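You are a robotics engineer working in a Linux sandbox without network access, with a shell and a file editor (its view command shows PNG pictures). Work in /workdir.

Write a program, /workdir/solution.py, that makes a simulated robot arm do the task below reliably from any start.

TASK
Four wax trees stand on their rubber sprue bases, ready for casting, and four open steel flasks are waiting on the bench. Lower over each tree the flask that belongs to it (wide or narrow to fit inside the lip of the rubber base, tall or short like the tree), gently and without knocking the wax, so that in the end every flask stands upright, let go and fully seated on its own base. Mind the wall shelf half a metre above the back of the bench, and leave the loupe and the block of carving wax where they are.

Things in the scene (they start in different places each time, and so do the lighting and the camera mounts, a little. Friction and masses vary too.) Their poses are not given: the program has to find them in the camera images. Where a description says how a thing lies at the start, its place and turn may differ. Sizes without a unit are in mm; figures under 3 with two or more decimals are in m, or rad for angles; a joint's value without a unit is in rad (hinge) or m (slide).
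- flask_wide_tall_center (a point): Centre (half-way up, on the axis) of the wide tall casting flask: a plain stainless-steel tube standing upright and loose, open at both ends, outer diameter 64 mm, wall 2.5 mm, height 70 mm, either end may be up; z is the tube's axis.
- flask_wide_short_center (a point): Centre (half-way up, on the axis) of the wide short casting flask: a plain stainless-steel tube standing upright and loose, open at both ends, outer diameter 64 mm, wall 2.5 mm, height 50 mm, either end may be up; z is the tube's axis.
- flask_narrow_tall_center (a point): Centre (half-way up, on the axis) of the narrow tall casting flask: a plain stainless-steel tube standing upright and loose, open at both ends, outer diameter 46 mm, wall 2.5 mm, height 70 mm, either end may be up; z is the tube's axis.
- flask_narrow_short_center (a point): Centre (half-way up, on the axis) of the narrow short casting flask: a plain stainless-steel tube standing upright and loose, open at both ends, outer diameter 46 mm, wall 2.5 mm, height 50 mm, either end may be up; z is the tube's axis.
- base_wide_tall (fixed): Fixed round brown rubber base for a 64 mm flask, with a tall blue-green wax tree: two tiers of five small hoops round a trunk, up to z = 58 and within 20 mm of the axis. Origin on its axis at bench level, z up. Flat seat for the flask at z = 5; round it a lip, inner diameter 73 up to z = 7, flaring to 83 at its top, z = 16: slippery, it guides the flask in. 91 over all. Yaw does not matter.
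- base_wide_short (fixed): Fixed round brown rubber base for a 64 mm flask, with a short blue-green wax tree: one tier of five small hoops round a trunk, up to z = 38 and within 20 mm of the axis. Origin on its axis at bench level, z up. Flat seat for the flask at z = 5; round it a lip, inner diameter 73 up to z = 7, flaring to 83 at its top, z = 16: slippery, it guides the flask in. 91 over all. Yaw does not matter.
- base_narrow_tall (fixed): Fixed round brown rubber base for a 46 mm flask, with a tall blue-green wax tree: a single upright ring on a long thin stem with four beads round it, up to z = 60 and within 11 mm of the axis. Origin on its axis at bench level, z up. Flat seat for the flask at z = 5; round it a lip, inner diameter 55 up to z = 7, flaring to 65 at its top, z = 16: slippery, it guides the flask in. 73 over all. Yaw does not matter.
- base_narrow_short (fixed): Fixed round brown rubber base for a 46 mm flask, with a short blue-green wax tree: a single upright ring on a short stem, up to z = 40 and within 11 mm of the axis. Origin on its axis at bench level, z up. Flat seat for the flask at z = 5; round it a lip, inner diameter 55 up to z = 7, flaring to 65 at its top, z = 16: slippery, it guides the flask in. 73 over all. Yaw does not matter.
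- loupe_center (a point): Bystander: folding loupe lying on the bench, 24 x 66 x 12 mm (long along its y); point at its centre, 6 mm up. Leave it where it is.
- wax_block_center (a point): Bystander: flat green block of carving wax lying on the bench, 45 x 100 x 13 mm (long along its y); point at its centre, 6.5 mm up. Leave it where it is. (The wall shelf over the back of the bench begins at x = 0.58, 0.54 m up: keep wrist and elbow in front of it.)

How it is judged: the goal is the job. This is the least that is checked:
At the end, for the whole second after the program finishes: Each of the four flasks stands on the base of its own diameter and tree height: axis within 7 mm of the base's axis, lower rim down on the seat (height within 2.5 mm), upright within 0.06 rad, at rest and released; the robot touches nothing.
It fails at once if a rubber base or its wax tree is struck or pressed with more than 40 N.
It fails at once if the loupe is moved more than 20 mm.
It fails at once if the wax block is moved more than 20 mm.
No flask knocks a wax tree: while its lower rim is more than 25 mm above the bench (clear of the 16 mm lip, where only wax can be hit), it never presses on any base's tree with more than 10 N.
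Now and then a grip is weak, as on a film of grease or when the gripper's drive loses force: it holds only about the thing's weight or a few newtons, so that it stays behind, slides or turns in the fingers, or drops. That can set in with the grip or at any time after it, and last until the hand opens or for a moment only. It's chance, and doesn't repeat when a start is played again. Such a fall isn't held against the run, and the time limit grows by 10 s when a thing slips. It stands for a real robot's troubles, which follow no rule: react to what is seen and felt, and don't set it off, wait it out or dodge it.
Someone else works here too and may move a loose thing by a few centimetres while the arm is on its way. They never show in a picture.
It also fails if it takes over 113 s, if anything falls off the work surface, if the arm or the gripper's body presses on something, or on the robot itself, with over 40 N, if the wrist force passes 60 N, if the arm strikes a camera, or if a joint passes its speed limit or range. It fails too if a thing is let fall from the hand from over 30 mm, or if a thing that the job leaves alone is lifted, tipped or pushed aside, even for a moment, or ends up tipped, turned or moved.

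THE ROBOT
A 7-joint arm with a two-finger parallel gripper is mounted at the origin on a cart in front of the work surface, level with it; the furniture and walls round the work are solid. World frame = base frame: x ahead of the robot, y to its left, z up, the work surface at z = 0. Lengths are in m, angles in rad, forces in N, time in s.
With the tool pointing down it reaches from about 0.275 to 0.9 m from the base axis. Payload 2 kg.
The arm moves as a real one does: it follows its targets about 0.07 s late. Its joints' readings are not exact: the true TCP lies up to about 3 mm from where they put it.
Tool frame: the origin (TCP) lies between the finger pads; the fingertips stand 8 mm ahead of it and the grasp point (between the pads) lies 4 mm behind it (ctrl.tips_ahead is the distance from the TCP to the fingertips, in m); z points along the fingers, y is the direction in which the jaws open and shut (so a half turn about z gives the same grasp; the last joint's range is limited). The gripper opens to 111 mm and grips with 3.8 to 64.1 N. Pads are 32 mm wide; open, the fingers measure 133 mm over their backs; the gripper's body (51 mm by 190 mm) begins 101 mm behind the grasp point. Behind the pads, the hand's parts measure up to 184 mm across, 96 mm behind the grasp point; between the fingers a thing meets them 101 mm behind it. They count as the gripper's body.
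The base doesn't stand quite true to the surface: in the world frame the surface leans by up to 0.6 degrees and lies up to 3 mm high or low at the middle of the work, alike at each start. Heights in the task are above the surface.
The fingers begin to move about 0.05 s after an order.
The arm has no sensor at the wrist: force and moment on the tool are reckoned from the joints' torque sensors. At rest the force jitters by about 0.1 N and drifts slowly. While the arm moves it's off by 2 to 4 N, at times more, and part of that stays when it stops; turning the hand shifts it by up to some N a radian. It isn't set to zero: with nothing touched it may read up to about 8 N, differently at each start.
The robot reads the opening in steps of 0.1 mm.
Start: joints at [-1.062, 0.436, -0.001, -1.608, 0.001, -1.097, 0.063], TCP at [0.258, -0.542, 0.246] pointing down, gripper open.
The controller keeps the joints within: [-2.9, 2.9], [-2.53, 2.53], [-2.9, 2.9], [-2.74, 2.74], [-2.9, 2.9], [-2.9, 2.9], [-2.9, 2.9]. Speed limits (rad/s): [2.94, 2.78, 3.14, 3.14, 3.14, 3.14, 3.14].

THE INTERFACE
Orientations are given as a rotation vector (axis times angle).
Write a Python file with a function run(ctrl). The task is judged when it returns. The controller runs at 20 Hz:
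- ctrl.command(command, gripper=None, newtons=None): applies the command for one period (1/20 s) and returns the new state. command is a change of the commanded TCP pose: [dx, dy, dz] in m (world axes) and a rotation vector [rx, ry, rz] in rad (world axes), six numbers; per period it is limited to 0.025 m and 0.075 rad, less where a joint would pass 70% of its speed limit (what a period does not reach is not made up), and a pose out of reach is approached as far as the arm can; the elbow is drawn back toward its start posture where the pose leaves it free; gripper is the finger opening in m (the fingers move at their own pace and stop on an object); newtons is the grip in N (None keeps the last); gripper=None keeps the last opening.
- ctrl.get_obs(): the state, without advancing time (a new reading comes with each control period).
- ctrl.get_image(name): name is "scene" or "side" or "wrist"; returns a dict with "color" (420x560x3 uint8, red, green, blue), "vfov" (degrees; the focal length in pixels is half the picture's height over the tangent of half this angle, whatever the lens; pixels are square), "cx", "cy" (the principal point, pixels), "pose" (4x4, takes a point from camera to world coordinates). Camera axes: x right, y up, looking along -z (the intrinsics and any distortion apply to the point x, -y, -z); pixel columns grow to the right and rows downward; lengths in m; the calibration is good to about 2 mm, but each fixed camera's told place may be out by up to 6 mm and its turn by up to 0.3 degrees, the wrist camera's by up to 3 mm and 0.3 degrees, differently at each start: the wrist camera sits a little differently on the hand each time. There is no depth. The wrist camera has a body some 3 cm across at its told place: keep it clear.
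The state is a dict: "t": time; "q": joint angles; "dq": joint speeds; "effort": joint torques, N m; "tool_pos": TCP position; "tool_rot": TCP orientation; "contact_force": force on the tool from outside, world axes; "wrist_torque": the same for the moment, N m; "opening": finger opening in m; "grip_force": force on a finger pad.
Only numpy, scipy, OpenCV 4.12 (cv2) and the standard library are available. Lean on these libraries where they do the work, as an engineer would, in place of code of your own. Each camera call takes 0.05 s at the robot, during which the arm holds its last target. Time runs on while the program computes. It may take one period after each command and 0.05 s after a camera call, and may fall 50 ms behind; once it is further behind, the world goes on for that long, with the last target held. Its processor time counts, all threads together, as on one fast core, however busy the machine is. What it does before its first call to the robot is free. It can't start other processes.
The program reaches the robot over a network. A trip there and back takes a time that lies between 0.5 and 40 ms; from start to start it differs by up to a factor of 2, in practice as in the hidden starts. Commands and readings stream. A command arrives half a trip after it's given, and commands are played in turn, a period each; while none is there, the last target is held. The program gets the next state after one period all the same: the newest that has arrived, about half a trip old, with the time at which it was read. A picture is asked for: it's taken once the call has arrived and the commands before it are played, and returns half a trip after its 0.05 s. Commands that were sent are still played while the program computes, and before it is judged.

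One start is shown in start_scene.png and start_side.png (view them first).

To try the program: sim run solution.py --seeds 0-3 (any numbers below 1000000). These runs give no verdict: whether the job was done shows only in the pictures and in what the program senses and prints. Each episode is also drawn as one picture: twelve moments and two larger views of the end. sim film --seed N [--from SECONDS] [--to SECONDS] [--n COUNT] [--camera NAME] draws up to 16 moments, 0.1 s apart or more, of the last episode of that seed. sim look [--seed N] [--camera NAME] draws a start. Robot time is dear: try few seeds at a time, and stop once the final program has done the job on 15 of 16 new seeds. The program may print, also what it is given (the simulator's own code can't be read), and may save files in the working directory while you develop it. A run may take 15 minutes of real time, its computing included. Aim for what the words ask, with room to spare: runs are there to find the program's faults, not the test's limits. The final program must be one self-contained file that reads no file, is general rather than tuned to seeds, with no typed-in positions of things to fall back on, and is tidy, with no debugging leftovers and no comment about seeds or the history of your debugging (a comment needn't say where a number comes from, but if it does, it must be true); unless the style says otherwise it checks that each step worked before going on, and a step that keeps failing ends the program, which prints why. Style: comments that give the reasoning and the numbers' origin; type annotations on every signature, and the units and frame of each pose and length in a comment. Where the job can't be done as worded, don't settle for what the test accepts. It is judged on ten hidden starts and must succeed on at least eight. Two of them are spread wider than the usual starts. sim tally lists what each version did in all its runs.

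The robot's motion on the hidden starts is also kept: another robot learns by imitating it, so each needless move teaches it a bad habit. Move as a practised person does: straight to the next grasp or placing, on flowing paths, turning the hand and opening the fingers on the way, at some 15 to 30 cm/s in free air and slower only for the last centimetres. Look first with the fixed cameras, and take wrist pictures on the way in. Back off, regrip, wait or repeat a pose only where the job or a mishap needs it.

View /workdir/start_scene.png

View /workdir/start_side.png

```bash
cd /workdir; ls -la; sim --help; python3 -V; nproc; python3 -c "import numpy, scipy, cv2; print(numpy.__version__, scipy.__version__, cv2.__version__)"
```

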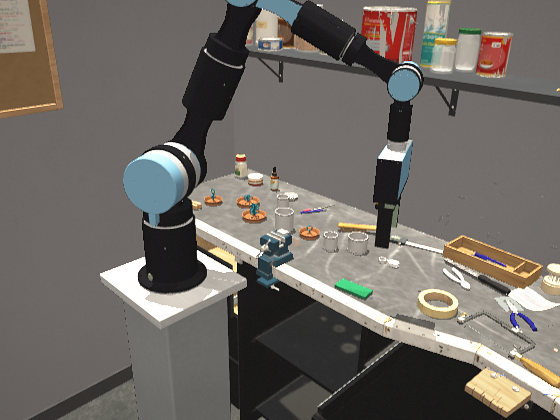

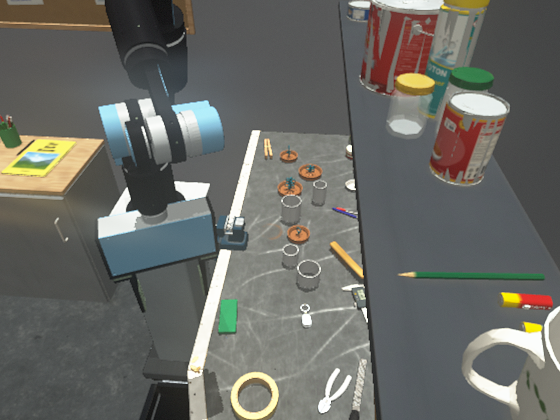

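```text
total 664
drwxr-xr-x  3 agent agent   4096 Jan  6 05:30 .
drwxr-xr-x 23 root  root    4096 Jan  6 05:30 ..
drwxr-xr-x  2 agent agent   4096 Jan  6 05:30 pics
-rw-r--r--  1 agent agent 333505 Jan  1  1970 start_scene.png
-rw-r--r--  1 agent agent 330391 Jan  1  1970 start_side.png
usage: sim [-h] {run,look,film,tally} ...

positional arguments:
  {run,look,film,tally}

options:
  -h, --help            show this help message and exit
Python 3.13.15
4
2.3.5 1.16.1 4.12.0
```

```bash
cd /workdir; for c in run look film tally; do sim $c --help; done; ls pics
cat > probe.py <<'E'
import numpy as np, cv2, pickle
def run(ctrl):
    np.set_printoptions(precision=4, suppress=True)
    o=ctrl.get_obs(); print(o); print(ctrl.tips_ahead, [a for a in dir(ctrl) if not a.startswith('_')])
    for n in ("scene","side","wrist"):
        im=ctrl.get_image(n)
        print(n,{k:v for k,v in im.items() if k!='color'})
E
sim run probe.py --seeds 0-1
```

```text
usage: sim run [-h] [--seeds SEEDS] [--film] program

positional arguments:
  program

options:
  -h, --help     show this help message and exit
  --seeds SEEDS
  --film
usage: sim look [-h] [--seed SEED] [--camera CAMERA]

options:
  -h, --help       show this help message and exit
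  --seed SEED
  --camera CAMERA
usage: sim film [-h] [--seed SEED] [--from START] [--to STOP] [--n N]
                [--camera CAMERA]

options:
  -h, --help       show this help message and exit
  --seed SEED
  --from START
  --to STOP
  --n N
  --camera CAMERA
usage: sim tally [-h] [program]

positional arguments:
  program

options:
  -h, --help  show this help message and exit
seed 0: ran (1.46 s)
  peaks (forces smoothed over 0.04 s; joint_speed as a share of its limit): {'wrist_N': 0.02, 'joint_speed': 0.0}
  printed:
    {'t': 0.0, 'q': array([-1.0616,  0.4363, -0.0011, -1.609 ,  0.0007, -1.0971,  0.063 ]), 'dq': array([-0.0009, -0.0004, -0.0007, -0.    ,  0.0003,  0.0012,  0.0006]), 'effort': array([ -2.2456, -47.796 ,  -4.0944,  16.567 ,  -1.6518,   0.5582,
             0.128 ]), 'tool_pos': array([ 0.2581, -0.5412,  0.2462]), 'tool_rot': array([-2.6563,  1.6764,  0.001 ]), 'contact_force': array([ 2.187 ,  2.9639, -4.8855]), 'wrist_torque': array([ 0.4699, -0.1451,  0.1209]), 'grip_force': 0.0, 'opening': 0.11114199999999999}
    0.008 ['MotionError', 'command', 'get_image', 'get_obs', 'tips_ahead']
    scene {'vfov': 44.16778556470171, 'cx': 276.47534101630663, 'cy': 216.16763274005706, 'pose': array([[ 0.6925,  0.3155, -0.6488, -0.7311],
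           [-0.7208,  0.2672, -0.6395, -1.159 ],
           [-0.0285,  0.9105,  0.4124,  0.7823],
           [ 0.    ,  0.    ,  0.    ,  1.    ]])}
    side {'vfov': 54.54756240279472, 'cx': 285.07862728729583, 'cy': 205.12511008699965, 'pose': array([[ 0.9988, -0.0182,  0.0451,  0.4748],
           [ 0.0465,  0.6278, -0.777 , -1.0411],
           [-0.0141,  0.7782,  0.6279,  0.8775],
           [ 0.    ,  0.    ,  0.    ,  1.    ]])}
    wrist {'vfov': 67.67549039399445, 'cx': 274.20605270536737, 'cy': 211.4517578153679, 'pose': array([[-0.9033,  0.4193,  0.0905,  0.2895],
           [-0.4289, -0.8825, -0.1929, -0.6007],
           [-0.001 , -0.2131,  0.977 ,  0.4349],
           [ 0.    ,  0.    ,  0.    ,  1.    ]])}
seed 1: ran (1.46 s)
  peaks (forces smoothed over 0.04 s; joint_speed as a share of its limit): {'wrist_N': 0.02, 'joint_speed': 0.0}
  printed:
    {'t': 0.0, 'q': array([-1.0616,  0.4363, -0.0011, -1.609 ,  0.0007, -1.0971,  0.063 ]), 'dq': array([-0.0008, -0.0001,  0.0011,  0.0008,  0.0004,  0.0005,  0.0009]), 'effort': array([  0.7666, -46.0196,  -1.7237,  13.2996,  -0.506 ,  -0.4323,
            -0.0311]), 'tool_pos': array([ 0.2581, -0.5412,  0.2462]), 'tool_rot': array([-2.6563,  1.6764,  0.001 ]), 'contact_force': array([ 0.099 , -3.7093, -1.2836]), 'wrist_torque': array([ 0.0145,  0.0052, -0.0326]), 'grip_force': 0.0, 'opening': 0.11114199999999999}
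    0.008 ['MotionError', 'command', 'get_image', 'get_obs', 'tips_ahead']
    scene {'vfov': 44.16778556470171, 'cx': 276.47534101630663, 'cy': 216.16763274005706, 'pose': array([[ 0.6988,  0.2953, -0.6515, -0.715 ],
           [-0.7153,  0.2861, -0.6376, -1.1406],
           [-0.0019,  0.9116,  0.4111,  0.7851],
           [ 0.    ,  0.    ,  0.    ,  1.    ]])}
    side {'vfov': 54.54756240279472, 'cx': 285.07862728729583, 'cy': 205.12511008699965, 'pose': array([[ 0.9976, -0.0418,  0.0561,  0.4923],
           [ 0.0697,  0.6499, -0.7568, -1.0361],
           [-0.0048,  0.7589,  0.6512,  0.9007],
           [ 0.    ,  0.    ,  0.    ,  1.    ]])}
    wrist {'vfov': 67.67549039399445, 'cx': 274.20605270536737, 'cy': 211.4517578153679, 'pose': array([[-0.9033,  0.4193,  0.0905,  0.2895],
           [-0.4289, -0.8825, -0.1929, -0.6007],
           [-0.001 , -0.2131,  0.977 ,  0.4349],
           [ 0.    ,  0.    ,  0.    ,  1.    ]])}
2 run
```

```bash
cd /workdir; for s in 0 1 2 3 4 5; do for c in scene side; do sim look --seed $s --camera $c; done; done; sim look --seed 0 --camera wrist; ls pics; sim tally
```

```text
picture: /workdir/pics/look_1.png
picture: /workdir/pics/look_2.png
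picture: /workdir/pics/look_3.png
picture: /workdir/pics/look_4.png
picture: /workdir/pics/look_5.png
picture: /workdir/pics/look_6.png
picture: /workdir/pics/look_7.png
picture: /workdir/pics/look_8.png
picture: /workdir/pics/look_9.png
picture: /workdir/pics/look_10.png
picture: /workdir/pics/look_11.png
picture: /workdir/pics/look_12.png
picture: /workdir/pics/look_13.png
look_1.png
look_10.png
look_11.png
look_12.png
look_13.png
look_2.png
look_3.png
look_4.png
look_5.png
look_6.png
look_7.png
look_8.png
look_9.png
version 1, probe.py: 2 runs, on seeds 0-1; peak wrist force 0 N, highest fall 0 mm, largest shift of a thing to be left alone 0 mm
The program as it stands hasn't run.
```

```bash
cd /workdir; python3 -c "
import cv2,numpy as np
I=[cv2.imread(f'pics/look_{i}.png') for i in range(1,14)]
print(I[0].shape)
cv2.imwrite('m1.png',np.vstack([np.hstack(I[0:6:2]),np.hstack(I[6:12:2])]))
cv2.imwrite('m2.png',np.vstack([np.hstack(I[1:6:2]),np.hstack(I[7:12:2])]))
"
```

View /workdir/m1.png

View /workdir/m2.png

View /workdir/pics/look_13.png

```text
(420, 560, 3)
```

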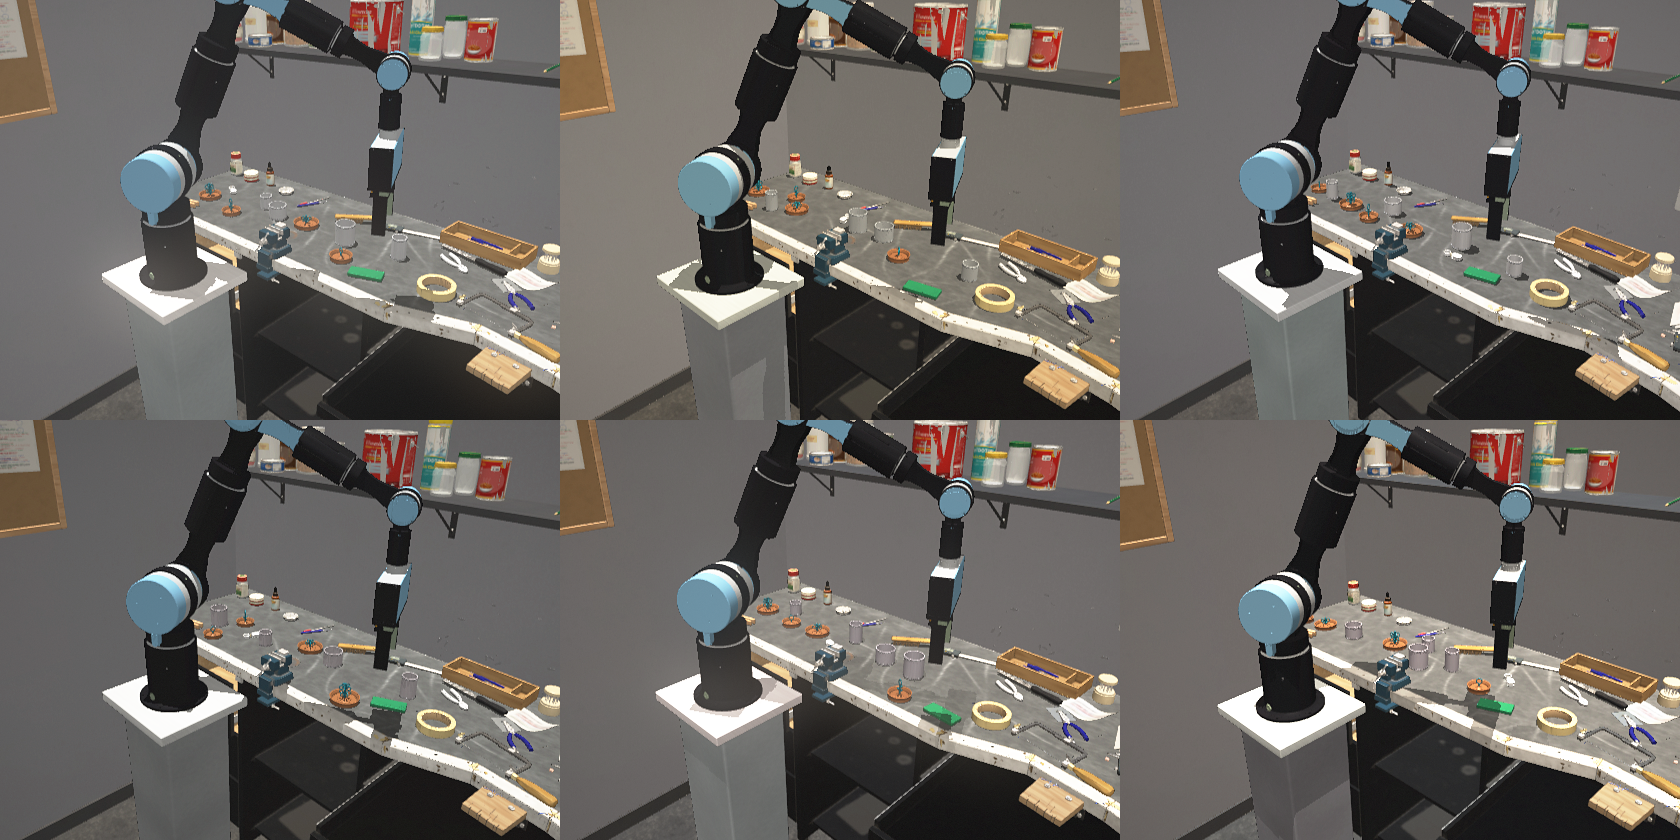

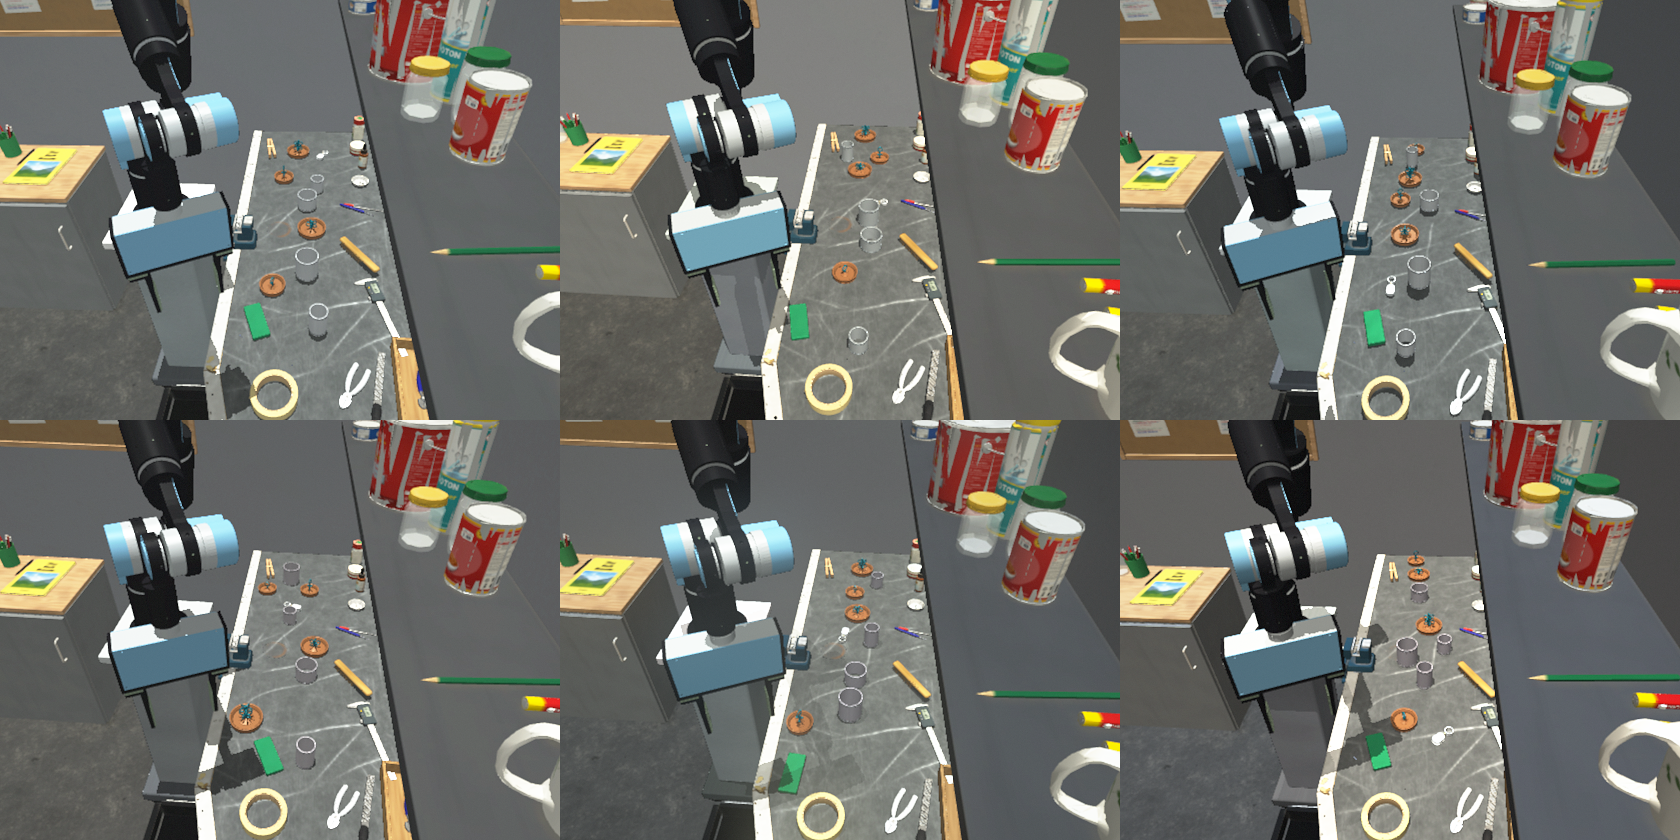

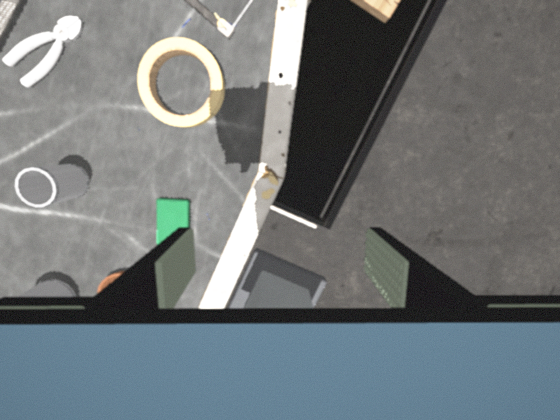

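```bash
cd /workdir; mkdir -p data; cat > probe.py <<'E'
import numpy as np, cv2, pickle, time, glob
from scipy.spatial.transform import Rotation as R
def rot(yaw): return R.from_euler('z',yaw)*R.from_rotvec([np.pi,0,0])
def run(ctrl):
    np.set_printoptions(precision=4, suppress=True)
    log=[];ims=[]
    o=ctrl.get_obs()
    def shot(n,tag):
        a=ctrl.get_obs(); im=dict(ctrl.get_image(n)); im['name']=n; im['tag']=tag; im['before']=a; im['after']=ctrl.get_obs(); ims.append(im)
    for n in ("scene","side","wrist"): shot(n,'start')
    st={'p':o['tool_pos'].copy(),'r':R.from_rotvec(o['tool_rot'])}
    def go(p,yaw,T,g=None,shots=()):
        p0,r0=st['p'].copy(),st['r']; dr=(rot(yaw)*r0.inv()).as_rotvec(); n=int(T*20)
        for i in range(1,n+1):
            s=i/n; s=s**3*(10-15*s+6*s*s)
            pn=p0+s*(np.array(p)-p0); rn=R.from_rotvec(dr*s)*r0
            o=ctrl.command(np.r_[pn-st['p'],(rn*st['r'].inv()).as_rotvec()],gripper=g)
            st['p'],st['r']=pn,rn; log.append((pn,rn.as_rotvec(),o))
            if i in shots: shot('wrist','moving')
        for i in range(5):
            o=ctrl.command(np.zeros(6)); log.append((pn,rn.as_rotvec(),o))
        shot('wrist','still')
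    go([.41,-.25,.2],-.6,2,shots=(20,))
    go([.41,-.1,.13],0,1.5,shots=(15,))
    go([.43,.1,.13],0.3,1.5,g=.08,shots=(15,))
    go([.41,.33,.13],0.8,1.5,shots=(15,))
    go([.41,.25,.22],-0.6,2,g=.111)
    go([.40,0,.24],0,2)
    shot('scene','end');shot('side','end')
    k=len(glob.glob('data/s*.pkl'))
    pickle.dump((log,ims),open(f'data/s{k}.pkl','wb')); print(k)
E
sim run probe.py --seeds 0-0; sim run probe.py --seeds 3-3;  ls data pics
```

```text
seed 0: ran (14.08 s)
  peaks (forces smoothed over 0.04 s; joint_speed as a share of its limit): {'wrist_N': 2.65, 'joint_speed': 0.34}
  printed:
    0
seed 0 drawn, picture: /workdir/pics/film_3_0.png
1 run
seed 3: ran (14.08 s)
  peaks (forces smoothed over 0.04 s; joint_speed as a share of its limit): {'wrist_N': 2.72, 'joint_speed': 0.34}; upsets: ['flask_wide_tall was moved 25 mm at 5.4 s']
  printed:
    1
seed 3 drawn, picture: /workdir/pics/film_4_3.png
1 run
data:
s0.pkl
s1.pkl

pics:
film_3_0.png
film_4_3.png
look_1.png
look_10.png
look_11.png
look_12.png
look_13.png
look_2.png
look_3.png
look_4.png
look_5.png
look_6.png
look_7.png
look_8.png
look_9.png
```

```bash
cd /workdir; python3 -c "
import cv2,numpy as np,pickle
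np.set_printoptions(precision=4,suppress=True,linewidth=200)
from scipy.spatial.transform import Rotation as R
for k in (0,1):
  log,ims=pickle.load(open(f'data/s{k}.pkl','rb'))
  W=[i for i in ims if i['name']=='wrist']
  I=[i['color'][...,::-1] for i in W][1:10]
  cv2.imwrite(f'm{k}.png',np.vstack([np.hstack(I[j:j+3]) for j in (0,3,6)]))
  for i in W:
    for w in ('before','after'):
      o=i[w];T=np.eye(4);T[:3,:3]=R.from_rotvec(o['tool_rot']).as_matrix();T[:3,3]=o['tool_pos']
      X=np.linalg.inv(T)@i['pose']
      print(i['tag'],w,round(o['t'],3),X[:3,3],R.from_matrix(X[:3,:3]).as_rotvec())
for p,r,o in log[:80]: print(round(o['t'],3),p,o['tool_pos']-p,o['contact_force'],o['q'])
"
```

View /workdir/m0.png

View /workdir/pics/film_4_3.png

```text
start before 0.1 [ 0.0671 -0.0028 -0.1888] [2.1075 2.1105 0.2275]
start after 0.158 [ 0.0671 -0.0028 -0.1888] [2.1075 2.1105 0.2275]
moving before 1.158 [ 0.0671 -0.0028 -0.1888] [2.1075 2.1105 0.2275]
moving after 1.208 [ 0.0728  0.0127 -0.1907] [2.0825 2.1373 0.2295]
still before 2.458 [ 0.0671 -0.0028 -0.1888] [2.1075 2.1105 0.2275]
still after 2.508 [ 0.067  -0.0026 -0.1888] [2.1072 2.1106 0.2276]
moving before 3.258 [ 0.0671 -0.0028 -0.1888] [2.1075 2.1105 0.2275]
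moving after 3.308 [ 0.0699  0.0081 -0.193 ] [2.0734 2.1477 0.2305]
still before 4.308 [ 0.0671 -0.0028 -0.1888] [2.1075 2.1105 0.2274]
still after 4.367 [ 0.067  -0.0027 -0.1888] [2.1075 2.1104 0.2276]
moving before 5.117 [ 0.0671 -0.0028 -0.1888] [2.1075 2.1105 0.2275]
moving after 5.167 [ 0.0645  0.0104 -0.1889] [2.0868 2.1323 0.2298]
still before 6.167 [ 0.0671 -0.0028 -0.1888] [2.1075 2.1105 0.2275]
still after 6.217 [ 0.067  -0.0026 -0.1889] [2.1073 2.1107 0.2275]
moving before 6.967 [ 0.0671 -0.0028 -0.1888] [2.1075 2.1105 0.2275]
moving after 7.017 [ 0.061   0.0119 -0.1889] [2.0763 2.143  0.2309]
still before 8.017 [ 0.0671 -0.0028 -0.1888] [2.1075 2.1105 0.2275]
still after 8.075 [ 0.0669 -0.0026 -0.1889] [2.1073 2.1106 0.2274]
still before 10.325 [ 0.0671 -0.0028 -0.1888] [2.1075 2.1105 0.2275]
still after 10.375 [ 0.067  -0.0029 -0.1889] [2.1076 2.1106 0.2276]
still before 12.625 [ 0.0671 -0.0028 -0.1888] [2.1075 2.1105 0.2275]
still after 12.675 [ 0.0671 -0.0029 -0.1888] [2.1078 2.1102 0.2274]
start before 0.108 [ 0.0671 -0.0028 -0.1888] [2.1075 2.1105 0.2275]
start after 0.158 [ 0.0671 -0.0028 -0.1888] [2.1075 2.1105 0.2275]
moving before 1.158 [ 0.0671 -0.0028 -0.1888] [2.1075 2.1105 0.2275]
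moving after 1.208 [ 0.0728  0.0127 -0.1907] [2.0825 2.1373 0.2295]
still before 2.458 [ 0.0671 -0.0028 -0.1888] [2.1075 2.1105 0.2275]
still after 2.508 [ 0.067  -0.0026 -0.1888] [2.1072 2.1106 0.2276]
moving before 3.258 [ 0.0671 -0.0028 -0.1888] [2.1075 2.1105 0.2275]
moving after 3.317 [ 0.0703  0.0096 -0.1935] [2.0694 2.1522 0.2303]
still before 4.317 [ 0.0671 -0.0028 -0.1888] [2.1075 2.1105 0.2275]
still after 4.367 [ 0.067  -0.0027 -0.1888] [2.1074 2.1104 0.2276]
moving before 5.117 [ 0.0671 -0.0028 -0.1888] [2.1075 2.1105 0.2275]
moving after 5.167 [ 0.0645  0.0104 -0.1889] [2.0868 2.1323 0.2298]
still before 6.167 [ 0.0671 -0.0028 -0.1888] [2.1075 2.1105 0.2275]
still after 6.217 [ 0.067  -0.0026 -0.1889] [2.1073 2.1107 0.2275]
moving before 6.967 [ 0.0671 -0.0028 -0.1888] [2.1075 2.1105 0.2275]
moving after 7.025 [ 0.0601  0.0139 -0.1889] [2.0719 2.1472 0.2314]
still before 8.025 [ 0.0671 -0.0028 -0.1888] [2.1075 2.1105 0.2275]
still after 8.075 [ 0.067  -0.0026 -0.1889] [2.1073 2.1106 0.2274]
still before 10.325 [ 0.0671 -0.0028 -0.1888] [2.1075 2.1105 0.2275]
still after 10.375 [ 0.067  -0.0029 -0.1889] [2.1076 2.1106 0.2276]
still before 12.625 [ 0.0671 -0.0028 -0.1888] [2.1075 2.1105 0.2275]
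still after 12.675 [ 0.0671 -0.0029 -0.1888] [2.1078 2.1102 0.2274]
0.208 [ 0.2581 -0.5411  0.2462] [-0. -0.  0.] [1.5665 0.5907 1.402 ] [-1.0616  0.4363 -0.0011 -1.609   0.0007 -1.0971  0.063 ]
0.258 [ 0.2582 -0.5409  0.2461] [-0.0002 -0.0003  0.0001] [1.6611 0.6056 1.2411] [-1.0616  0.4363 -0.0011 -1.609   0.0007 -1.0971  0.063 ]
0.308 [ 0.2586 -0.5401  0.246 ] [-0.0006 -0.0011  0.0002] [1.7368 0.4193 1.3308] [-1.0616  0.4362 -0.0011 -1.609   0.0007 -1.0971  0.063 ]
0.358 [ 0.2594 -0.5387  0.2458] [-0.0012 -0.0021  0.0005] [ 1.6473 -0.0882  1.308 ] [-1.0612  0.4357 -0.0011 -1.6099  0.0007 -1.0968  0.063 ]
0.408 [ 0.2605 -0.5365  0.2454] [-0.002  -0.0034  0.0006] [ 1.4932 -0.1948  1.3059] [-1.0599  0.4346 -0.0011 -1.6122  0.0007 -1.0953  0.063 ]
0.458 [ 0.2621 -0.5334  0.2449] [-0.0029 -0.0046  0.0007] [ 0.9078 -0.4873  1.122 ] [-1.0573  0.4326 -0.0011 -1.6164  0.0007 -1.093   0.0627]
0.508 [ 0.2642 -0.5294  0.2443] [-0.0037 -0.0058  0.0007] [ 0.7866 -1.4161  1.4497] [-1.0534  0.4297 -0.0006 -1.6224  0.0003 -1.09    0.0624]
0.558 [ 0.2669 -0.5243  0.2435] [-0.0043 -0.007   0.0009] [ 1.2132 -1.7131  1.4689] [-1.0479  0.4258  0.0005 -1.6304 -0.0003 -1.086   0.062 ]
0.608 [ 0.2701 -0.5182  0.2425] [-0.0048 -0.0082  0.0011] [ 0.5173 -1.676   0.8948] [-1.0407  0.4207  0.002  -1.6403 -0.001  -1.0811  0.0616]
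0.658 [ 0.2738 -0.5111  0.2414] [-0.0052 -0.0093  0.0013] [ 0.745  -1.2512  0.4497] [-1.0319  0.4146  0.0038 -1.6522 -0.0017 -1.0752  0.0612]
0.708 [ 0.2781 -0.5029  0.2401] [-0.0056 -0.0104  0.0016] [ 1.3733 -1.902   0.0515] [-1.0214  0.4076  0.0059 -1.6658 -0.0026 -1.0685  0.061 ]
0.758 [ 0.2828 -0.4937  0.2386] [-0.006  -0.0114  0.0019] [ 0.7935 -1.3313 -0.6836] [-1.0093  0.3996  0.0082 -1.6812 -0.0036 -1.0609  0.0609]
0.808 [ 0.2881 -0.4836  0.237 ] [-0.0065 -0.0125  0.0022] [ 0.9157 -0.5008 -0.4405] [-0.9957  0.391   0.0108 -1.698  -0.0046 -1.0526  0.0609]
0.858 [ 0.2938 -0.4727  0.2353] [-0.007  -0.0135  0.0025] [ 0.5525 -0.7977 -0.4644] [-0.9806  0.3818  0.0139 -1.716  -0.0058 -1.0437  0.0612]
0.908 [ 0.2999 -0.4611  0.2335] [-0.0074 -0.0144  0.0027] [ 0.6215 -1.0252 -0.6608] [-0.9641  0.3722  0.0173 -1.7349 -0.0072 -1.0342  0.0623]
0.958 [ 0.3063 -0.4488  0.2315] [-0.0079 -0.0151  0.0029] [ 1.3516 -0.4109 -0.3818] [-0.9461  0.3622  0.0212 -1.7546 -0.0086 -1.0243  0.064 ]
1.008 [ 0.313  -0.4359  0.2295] [-0.0082 -0.0157  0.0031] [ 1.5892 -0.8607 -0.367 ] [-0.9268  0.3522  0.0255 -1.7747 -0.0102 -1.0142  0.0664]
1.058 [ 0.3199 -0.4227  0.2274] [-0.0084 -0.0162  0.0033] [ 1.4039 -0.6871 -0.5917] [-0.9063  0.3422  0.0303 -1.7949 -0.0119 -1.0039  0.0694]
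1.108 [ 0.3269 -0.4092  0.2252] [-0.0086 -0.0165  0.0034] [ 1.4651 -0.4288  0.1373] [-0.8847  0.3323  0.0355 -1.8149 -0.0136 -0.9936  0.0733]
1.158 [ 0.334  -0.3956  0.2231] [-0.0086 -0.0165  0.0035] [ 1.5254 -0.2483 -0.3181] [-0.8622  0.3229  0.0411 -1.8345 -0.0154 -0.9835  0.0778]
1.258 [ 0.3411 -0.382   0.2209] [-0.004  -0.0083  0.0033] [0.5783 0.3982 0.3377] [-0.8258  0.3087  0.051  -1.8616 -0.017  -0.9711  0.0847]
1.308 [ 0.3482 -0.3685  0.2188] [-0.0069 -0.0156  0.0043] [ 0.6949 -1.597   0.8744] [-0.8128  0.3048  0.0538 -1.8706 -0.0199 -0.9637  0.0896]
1.358 [ 0.3551 -0.3553  0.2167] [-0.0088 -0.0188  0.0039] [ 0.1768 -2.0749  0.4911] [-0.7947  0.3     0.058  -1.8847 -0.0225 -0.9541  0.0957]
1.408 [ 0.3618 -0.3424  0.2147] [-0.0094 -0.0182  0.0032] [ 1.3813 -0.3588 -0.5528] [-0.7724  0.2943  0.0642 -1.9008 -0.0239 -0.9457  0.1024]
1.458 [ 0.3682 -0.3301  0.2127] [-0.0089 -0.0165  0.0028] [ 0.8181 -0.3984 -0.206 ] [-0.7485  0.2883  0.0712 -1.9158 -0.0253 -0.9379  0.1095]
1.508 [ 0.3743 -0.3185  0.2109] [-0.0079 -0.0149  0.0029] [ 0.6419 -0.7493  0.1518] [-0.7247  0.2829  0.078  -1.9288 -0.027  -0.9302  0.1168]
1.558 [ 0.38   -0.3076  0.2091] [-0.0069 -0.0136  0.003 ] [ 0.6382  0.3039 -0.0451] [-0.7018  0.2783  0.0841 -1.9399 -0.0288 -0.9231  0.124 ]
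1.608 [ 0.3852 -0.2975  0.2075] [-0.0061 -0.0123  0.003 ] [-0.1199 -0.0203  0.3906] [-0.6803  0.2748  0.0895 -1.9495 -0.0304 -0.9167  0.1311]
1.658 [ 0.39   -0.2883  0.2061] [-0.0053 -0.011   0.0029] [ 0.3576  1.3019 -0.2237] [-0.6602  0.2723  0.0942 -1.9576 -0.0319 -0.9111  0.1378]
1.708 [ 0.3943 -0.2801  0.2048] [-0.0047 -0.0097  0.0027] [-0.0491  0.3355 -0.1363] [-0.6417  0.2706  0.0983 -1.9645 -0.0333 -0.906   0.144 ]
1.758 [ 0.398  -0.273   0.2036] [-0.004  -0.0083  0.0024] [0.6491 0.1381 0.9554] [-0.6247  0.2695  0.1017 -1.9702 -0.0344 -0.9016  0.1496]
1.808 [ 0.4012 -0.2669  0.2027] [-0.0033 -0.0069  0.0021] [ 1.2636 -0.8512 -0.2261] [-0.6094  0.269   0.1043 -1.9748 -0.0353 -0.8979  0.1544]
1.858 [ 0.4038 -0.2618  0.2019] [-0.0026 -0.0056  0.0018] [ 1.4724 -0.3494 -0.2574] [-0.5958  0.2688  0.106  -1.9782 -0.0359 -0.8947  0.1586]
1.908 [ 0.406  -0.2577  0.2012] [-0.0019 -0.0045  0.0016] [ 0.97    0.2271 -0.4991] [-0.5842  0.2688  0.1068 -1.9807 -0.0363 -0.8922  0.162 ]
1.958 [ 0.4076 -0.2547  0.2007] [-0.0013 -0.0035  0.0016] [ 1.2249 -0.6903 -0.6522] [-0.5744  0.2688  0.1068 -1.9824 -0.0365 -0.8902  0.1645]
2.008 [ 0.4087 -0.2525  0.2004] [-0.0005 -0.0023  0.0016] [ 1.4123 -0.0753 -0.7111] [-0.5664  0.2688  0.1067 -1.9835 -0.0365 -0.8887  0.1661]
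2.058 [ 0.4094 -0.2511  0.2002] [ 0.0002 -0.0014  0.0015] [ 1.5786  0.2504 -0.8969] [-0.5599  0.2691  0.1058 -1.9839 -0.0365 -0.8875  0.167 ]
2.108 [ 0.4098 -0.2503  0.2001] [ 0.0005 -0.001   0.0014] [ 1.2572 -0.1969 -0.7933] [-0.5548  0.2696  0.1035 -1.984  -0.0365 -0.8868  0.1672]
2.158 [ 0.41 -0.25  0.2 ] [ 0.0003 -0.0008  0.0011] [ 1.0779 -0.5649 -0.7282] [-0.5508  0.2705  0.1002 -1.984  -0.0361 -0.8864  0.1672]
2.208 [ 0.41 -0.25  0.2 ] [-0.0002 -0.0006  0.0007] [ 0.8962 -0.3551 -0.8698] [-0.5477  0.2715  0.0964 -1.984  -0.0348 -0.8863  0.1666]
2.258 [ 0.41 -0.25  0.2 ] [-0.0007 -0.0006  0.0003] [ 0.7709  0.0682 -0.907 ] [-0.5452  0.2725  0.0926 -1.9839 -0.0335 -0.8863  0.1654]
2.308 [ 0.41 -0.25  0.2 ] [-0.001  -0.0008  0.0001] [ 0.5797 -0.1434 -0.7581] [-0.5428  0.2734  0.0889 -1.9833 -0.0322 -0.8864  0.1642]
2.358 [ 0.41 -0.25  0.2 ] [-0.0009 -0.001   0.    ] [ 0.6719 -0.1825 -0.6863] [-0.5404  0.2742  0.0855 -1.9824 -0.0309 -0.8863  0.163 ]
2.408 [ 0.41 -0.25  0.2 ] [-0.0007 -0.001   0.0001] [ 0.6563 -0.2318 -0.5728] [-0.5377  0.2749  0.0823 -1.9814 -0.0297 -0.8863  0.1618]
2.458 [ 0.41 -0.25  0.2 ] [-0.0005 -0.001   0.0002] [ 0.7179 -0.2382 -0.841 ] [-0.535   0.2754  0.0792 -1.9804 -0.0285 -0.8863  0.1606]
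2.558 [ 0.41   -0.2499  0.2   ] [-0.0002 -0.0008  0.0002] [ 0.6556 -0.2057 -0.7312] [-0.5306  0.2762  0.0747 -1.9792 -0.027  -0.8863  0.1591]
2.608 [ 0.41   -0.2496  0.1998] [-0.     -0.0009  0.0004] [ 0.7563 -0.0235 -0.7292] [-0.5289  0.2765  0.0732 -1.9789 -0.0263 -0.8863  0.1581]
2.658 [ 0.41   -0.2487  0.1994] [-0.     -0.0015  0.0007] [ 0.2929 -0.2924 -0.7151] [-0.5266  0.2768  0.0709 -1.9788 -0.0253 -0.8862  0.1564]
2.708 [ 0.41   -0.2471  0.1987] [ 0.0003 -0.0028  0.0014] [ 0.0666 -0.5171 -0.8563] [-0.5235  0.2771  0.0684 -1.9788 -0.0246 -0.8851  0.1539]
2.758 [ 0.41   -0.2447  0.1975] [ 0.0007 -0.0043  0.0021] [ 0.3503 -0.7746 -0.2453] [-0.5195  0.2771  0.0664 -1.98   -0.0242 -0.8826  0.1502]
2.808 [ 0.41   -0.2413  0.1959] [ 0.0009 -0.0056  0.0026] [ 0.8352 -1.6178  0.1495] [-0.5147  0.2771  0.0653 -1.9834 -0.0239 -0.879   0.1451]
2.858 [ 0.41   -0.237   0.1939] [ 0.0006 -0.0066  0.0027] [ 1.315  -0.9101  0.7704] [-0.5087  0.2771  0.0652 -1.9892 -0.0239 -0.8742  0.1384]
2.908 [ 0.41   -0.2317  0.1915] [ 0.0001 -0.0078  0.0028] [ 0.9233 -1.4975  0.2413] [-0.5016  0.2769  0.0653 -1.997  -0.0239 -0.8679  0.1302]
2.958 [ 0.41   -0.2255  0.1886] [-0.0004 -0.0087  0.003 ] [ 1.1962 -0.7806 -0.12  ] [-0.4934  0.2761  0.0665 -2.0064 -0.0239 -0.8602  0.1204]
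3.008 [ 0.41   -0.2185  0.1853] [-0.0005 -0.0094  0.0033] [ 0.9741 -1.0673 -0.2668] [-0.484   0.2747  0.0692 -2.0174 -0.0242 -0.851   0.1093]
3.058 [ 0.41   -0.2108  0.1817] [-0.0004 -0.01    0.0039] [ 0.7222 -0.2512 -0.0274] [-0.4734  0.2729  0.0733 -2.0296 -0.0258 -0.8404  0.0969]
3.108 [ 0.41   -0.2024  0.1778] [-0.0002 -0.0106  0.0045] [ 1.2537 -0.5469 -0.3078] [-0.4616  0.271   0.0781 -2.0428 -0.0278 -0.8287  0.0835]
3.158 [ 0.41   -0.1935  0.1736] [-0.     -0.0109  0.005 ] [ 0.4265 -0.9062  0.3477] [-0.4488  0.2693  0.0834 -2.0569 -0.0299 -0.8161  0.0694]
3.208 [ 0.41   -0.1843  0.1694] [ 0.0001 -0.0112  0.0054] [ 1.1271 -0.6668  1.0096] [-0.4352  0.2679  0.089  -2.0715 -0.0323 -0.8027  0.0548]
3.258 [ 0.41  -0.175  0.165] [ 0.0001 -0.0113  0.0056] [ 0.525  -1.0555  0.0651] [-0.4208  0.2671  0.0949 -2.0863 -0.0349 -0.7887  0.0401]
3.367 [ 0.41   -0.1657  0.1606] [-0.0004 -0.005   0.0035] [-0.6524  0.2725 -0.3778] [-0.3967  0.2667  0.1045 -2.1081 -0.0378 -0.7706  0.021 ]
3.417 [ 0.41   -0.1565  0.1564] [ 0.0007 -0.0106  0.0058] [-0.3323 -2.1     0.7658] [-0.3892  0.2667  0.1068 -2.1148 -0.0411 -0.7604  0.0101]
3.467 [ 0.41   -0.1476  0.1522] [ 0.0013 -0.0131  0.0067] [ 0.6347 -1.3161  0.6581] [-0.3779  0.2668  0.1108 -2.1262 -0.0444 -0.7457 -0.0025]
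3.517 [ 0.41   -0.1392  0.1483] [ 0.0008 -0.0125  0.0063] [ 0.5088 -0.5218  0.3609] [-0.3634  0.2675  0.1164 -2.1397 -0.0469 -0.7322 -0.0151]
3.567 [ 0.41   -0.1315  0.1447] [ 0.0001 -0.0106  0.0056] [-0.5662  0.8337  0.2132] [-0.3477  0.2689  0.1221 -2.1527 -0.0494 -0.7198 -0.0269]
3.617 [ 0.41   -0.1245  0.1414] [-0.0001 -0.0087  0.0048] [-0.6327  0.5885 -0.8243] [-0.332   0.271   0.127  -2.1639 -0.0519 -0.7079 -0.0377]
3.667 [ 0.41   -0.1183  0.1385] [ 0.     -0.0072  0.0041] [-1.1504  0.0148 -0.5194] [-0.3173  0.2735  0.1306 -2.1731 -0.0544 -0.6969 -0.0475]
3.717 [ 0.41   -0.113   0.1361] [ 0.0002 -0.0058  0.0034] [-1.1154  0.3427 -0.5011] [-0.3039  0.2762  0.1328 -2.1805 -0.0565 -0.6872 -0.0562]
3.767 [ 0.41   -0.1087  0.1341] [ 0.0002 -0.0047  0.0028] [ 0.0788  1.3356 -0.2595] [-0.292   0.2787  0.1339 -2.1865 -0.0581 -0.679  -0.0638]
3.817 [ 0.41   -0.1053  0.1325] [ 0.0002 -0.0036  0.0021] [-0.3421  0.7948  0.3912] [-0.2816  0.2811  0.134  -2.1913 -0.0591 -0.6722 -0.0704]
3.867 [ 0.41   -0.1029  0.1313] [ 0.0004 -0.0022  0.0015] [-0.8346  0.9899 -0.4002] [-0.2728  0.2831  0.1339 -2.1947 -0.0595 -0.6669 -0.076 ]
3.917 [ 0.41   -0.1013  0.1306] [ 0.0005 -0.001   0.001 ] [-0.3214  1.3346 -0.2593] [-0.2653  0.2847  0.1328 -2.1969 -0.0595 -0.663  -0.0807]
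3.967 [ 0.41   -0.1004  0.1302] [ 0.0006 -0.0005  0.0007] [-0.1509  1.6396 -0.1783] [-0.2592  0.286   0.1301 -2.1979 -0.0595 -0.6603 -0.0846]
4.017 [ 0.41   -0.1001  0.13  ] [ 0.0006 -0.0004  0.0005] [0.3828 1.1315 0.0293] [-0.2542  0.287   0.126  -2.1981 -0.059  -0.6588 -0.0877]
4.067 [ 0.41 -0.1   0.13] [ 0.0001 -0.0003  0.0002] [0.0162 0.9265 0.1883] [-0.2501  0.2878  0.1213 -2.1981 -0.0571 -0.6581 -0.0904]
4.117 [ 0.41 -0.1   0.13] [-0.0005 -0.0005  0.0001] [-0.4372  0.8379  0.3781] [-0.2466  0.2884  0.1163 -2.1979 -0.0549 -0.6581 -0.0927]
4.167 [ 0.41 -0.1   0.13] [-0.0007 -0.0008  0.0001] [-0.3194  0.8738  0.4329] [-0.2434  0.289   0.1115 -2.1971 -0.0528 -0.6581 -0.0948]
4.217 [ 0.41 -0.1   0.13] [-0.0005 -0.001   0.0002] [-0.1983  0.9149  0.3671] [-0.2401  0.2896  0.107  -2.1959 -0.0507 -0.6581 -0.0969]
4.267 [ 0.41 -0.1   0.13] [-0.0003 -0.0011  0.0003] [-0.1013  1.062   0.379 ] [-0.2367  0.2903  0.1027 -2.1946 -0.0487 -0.6581 -0.0989]
4.317 [ 0.41 -0.1   0.13] [-0.0001 -0.001   0.0003] [-0.3835  0.9338  0.3063] [-0.2331  0.291   0.0986 -2.1934 -0.0467 -0.6581 -0.1009]
```

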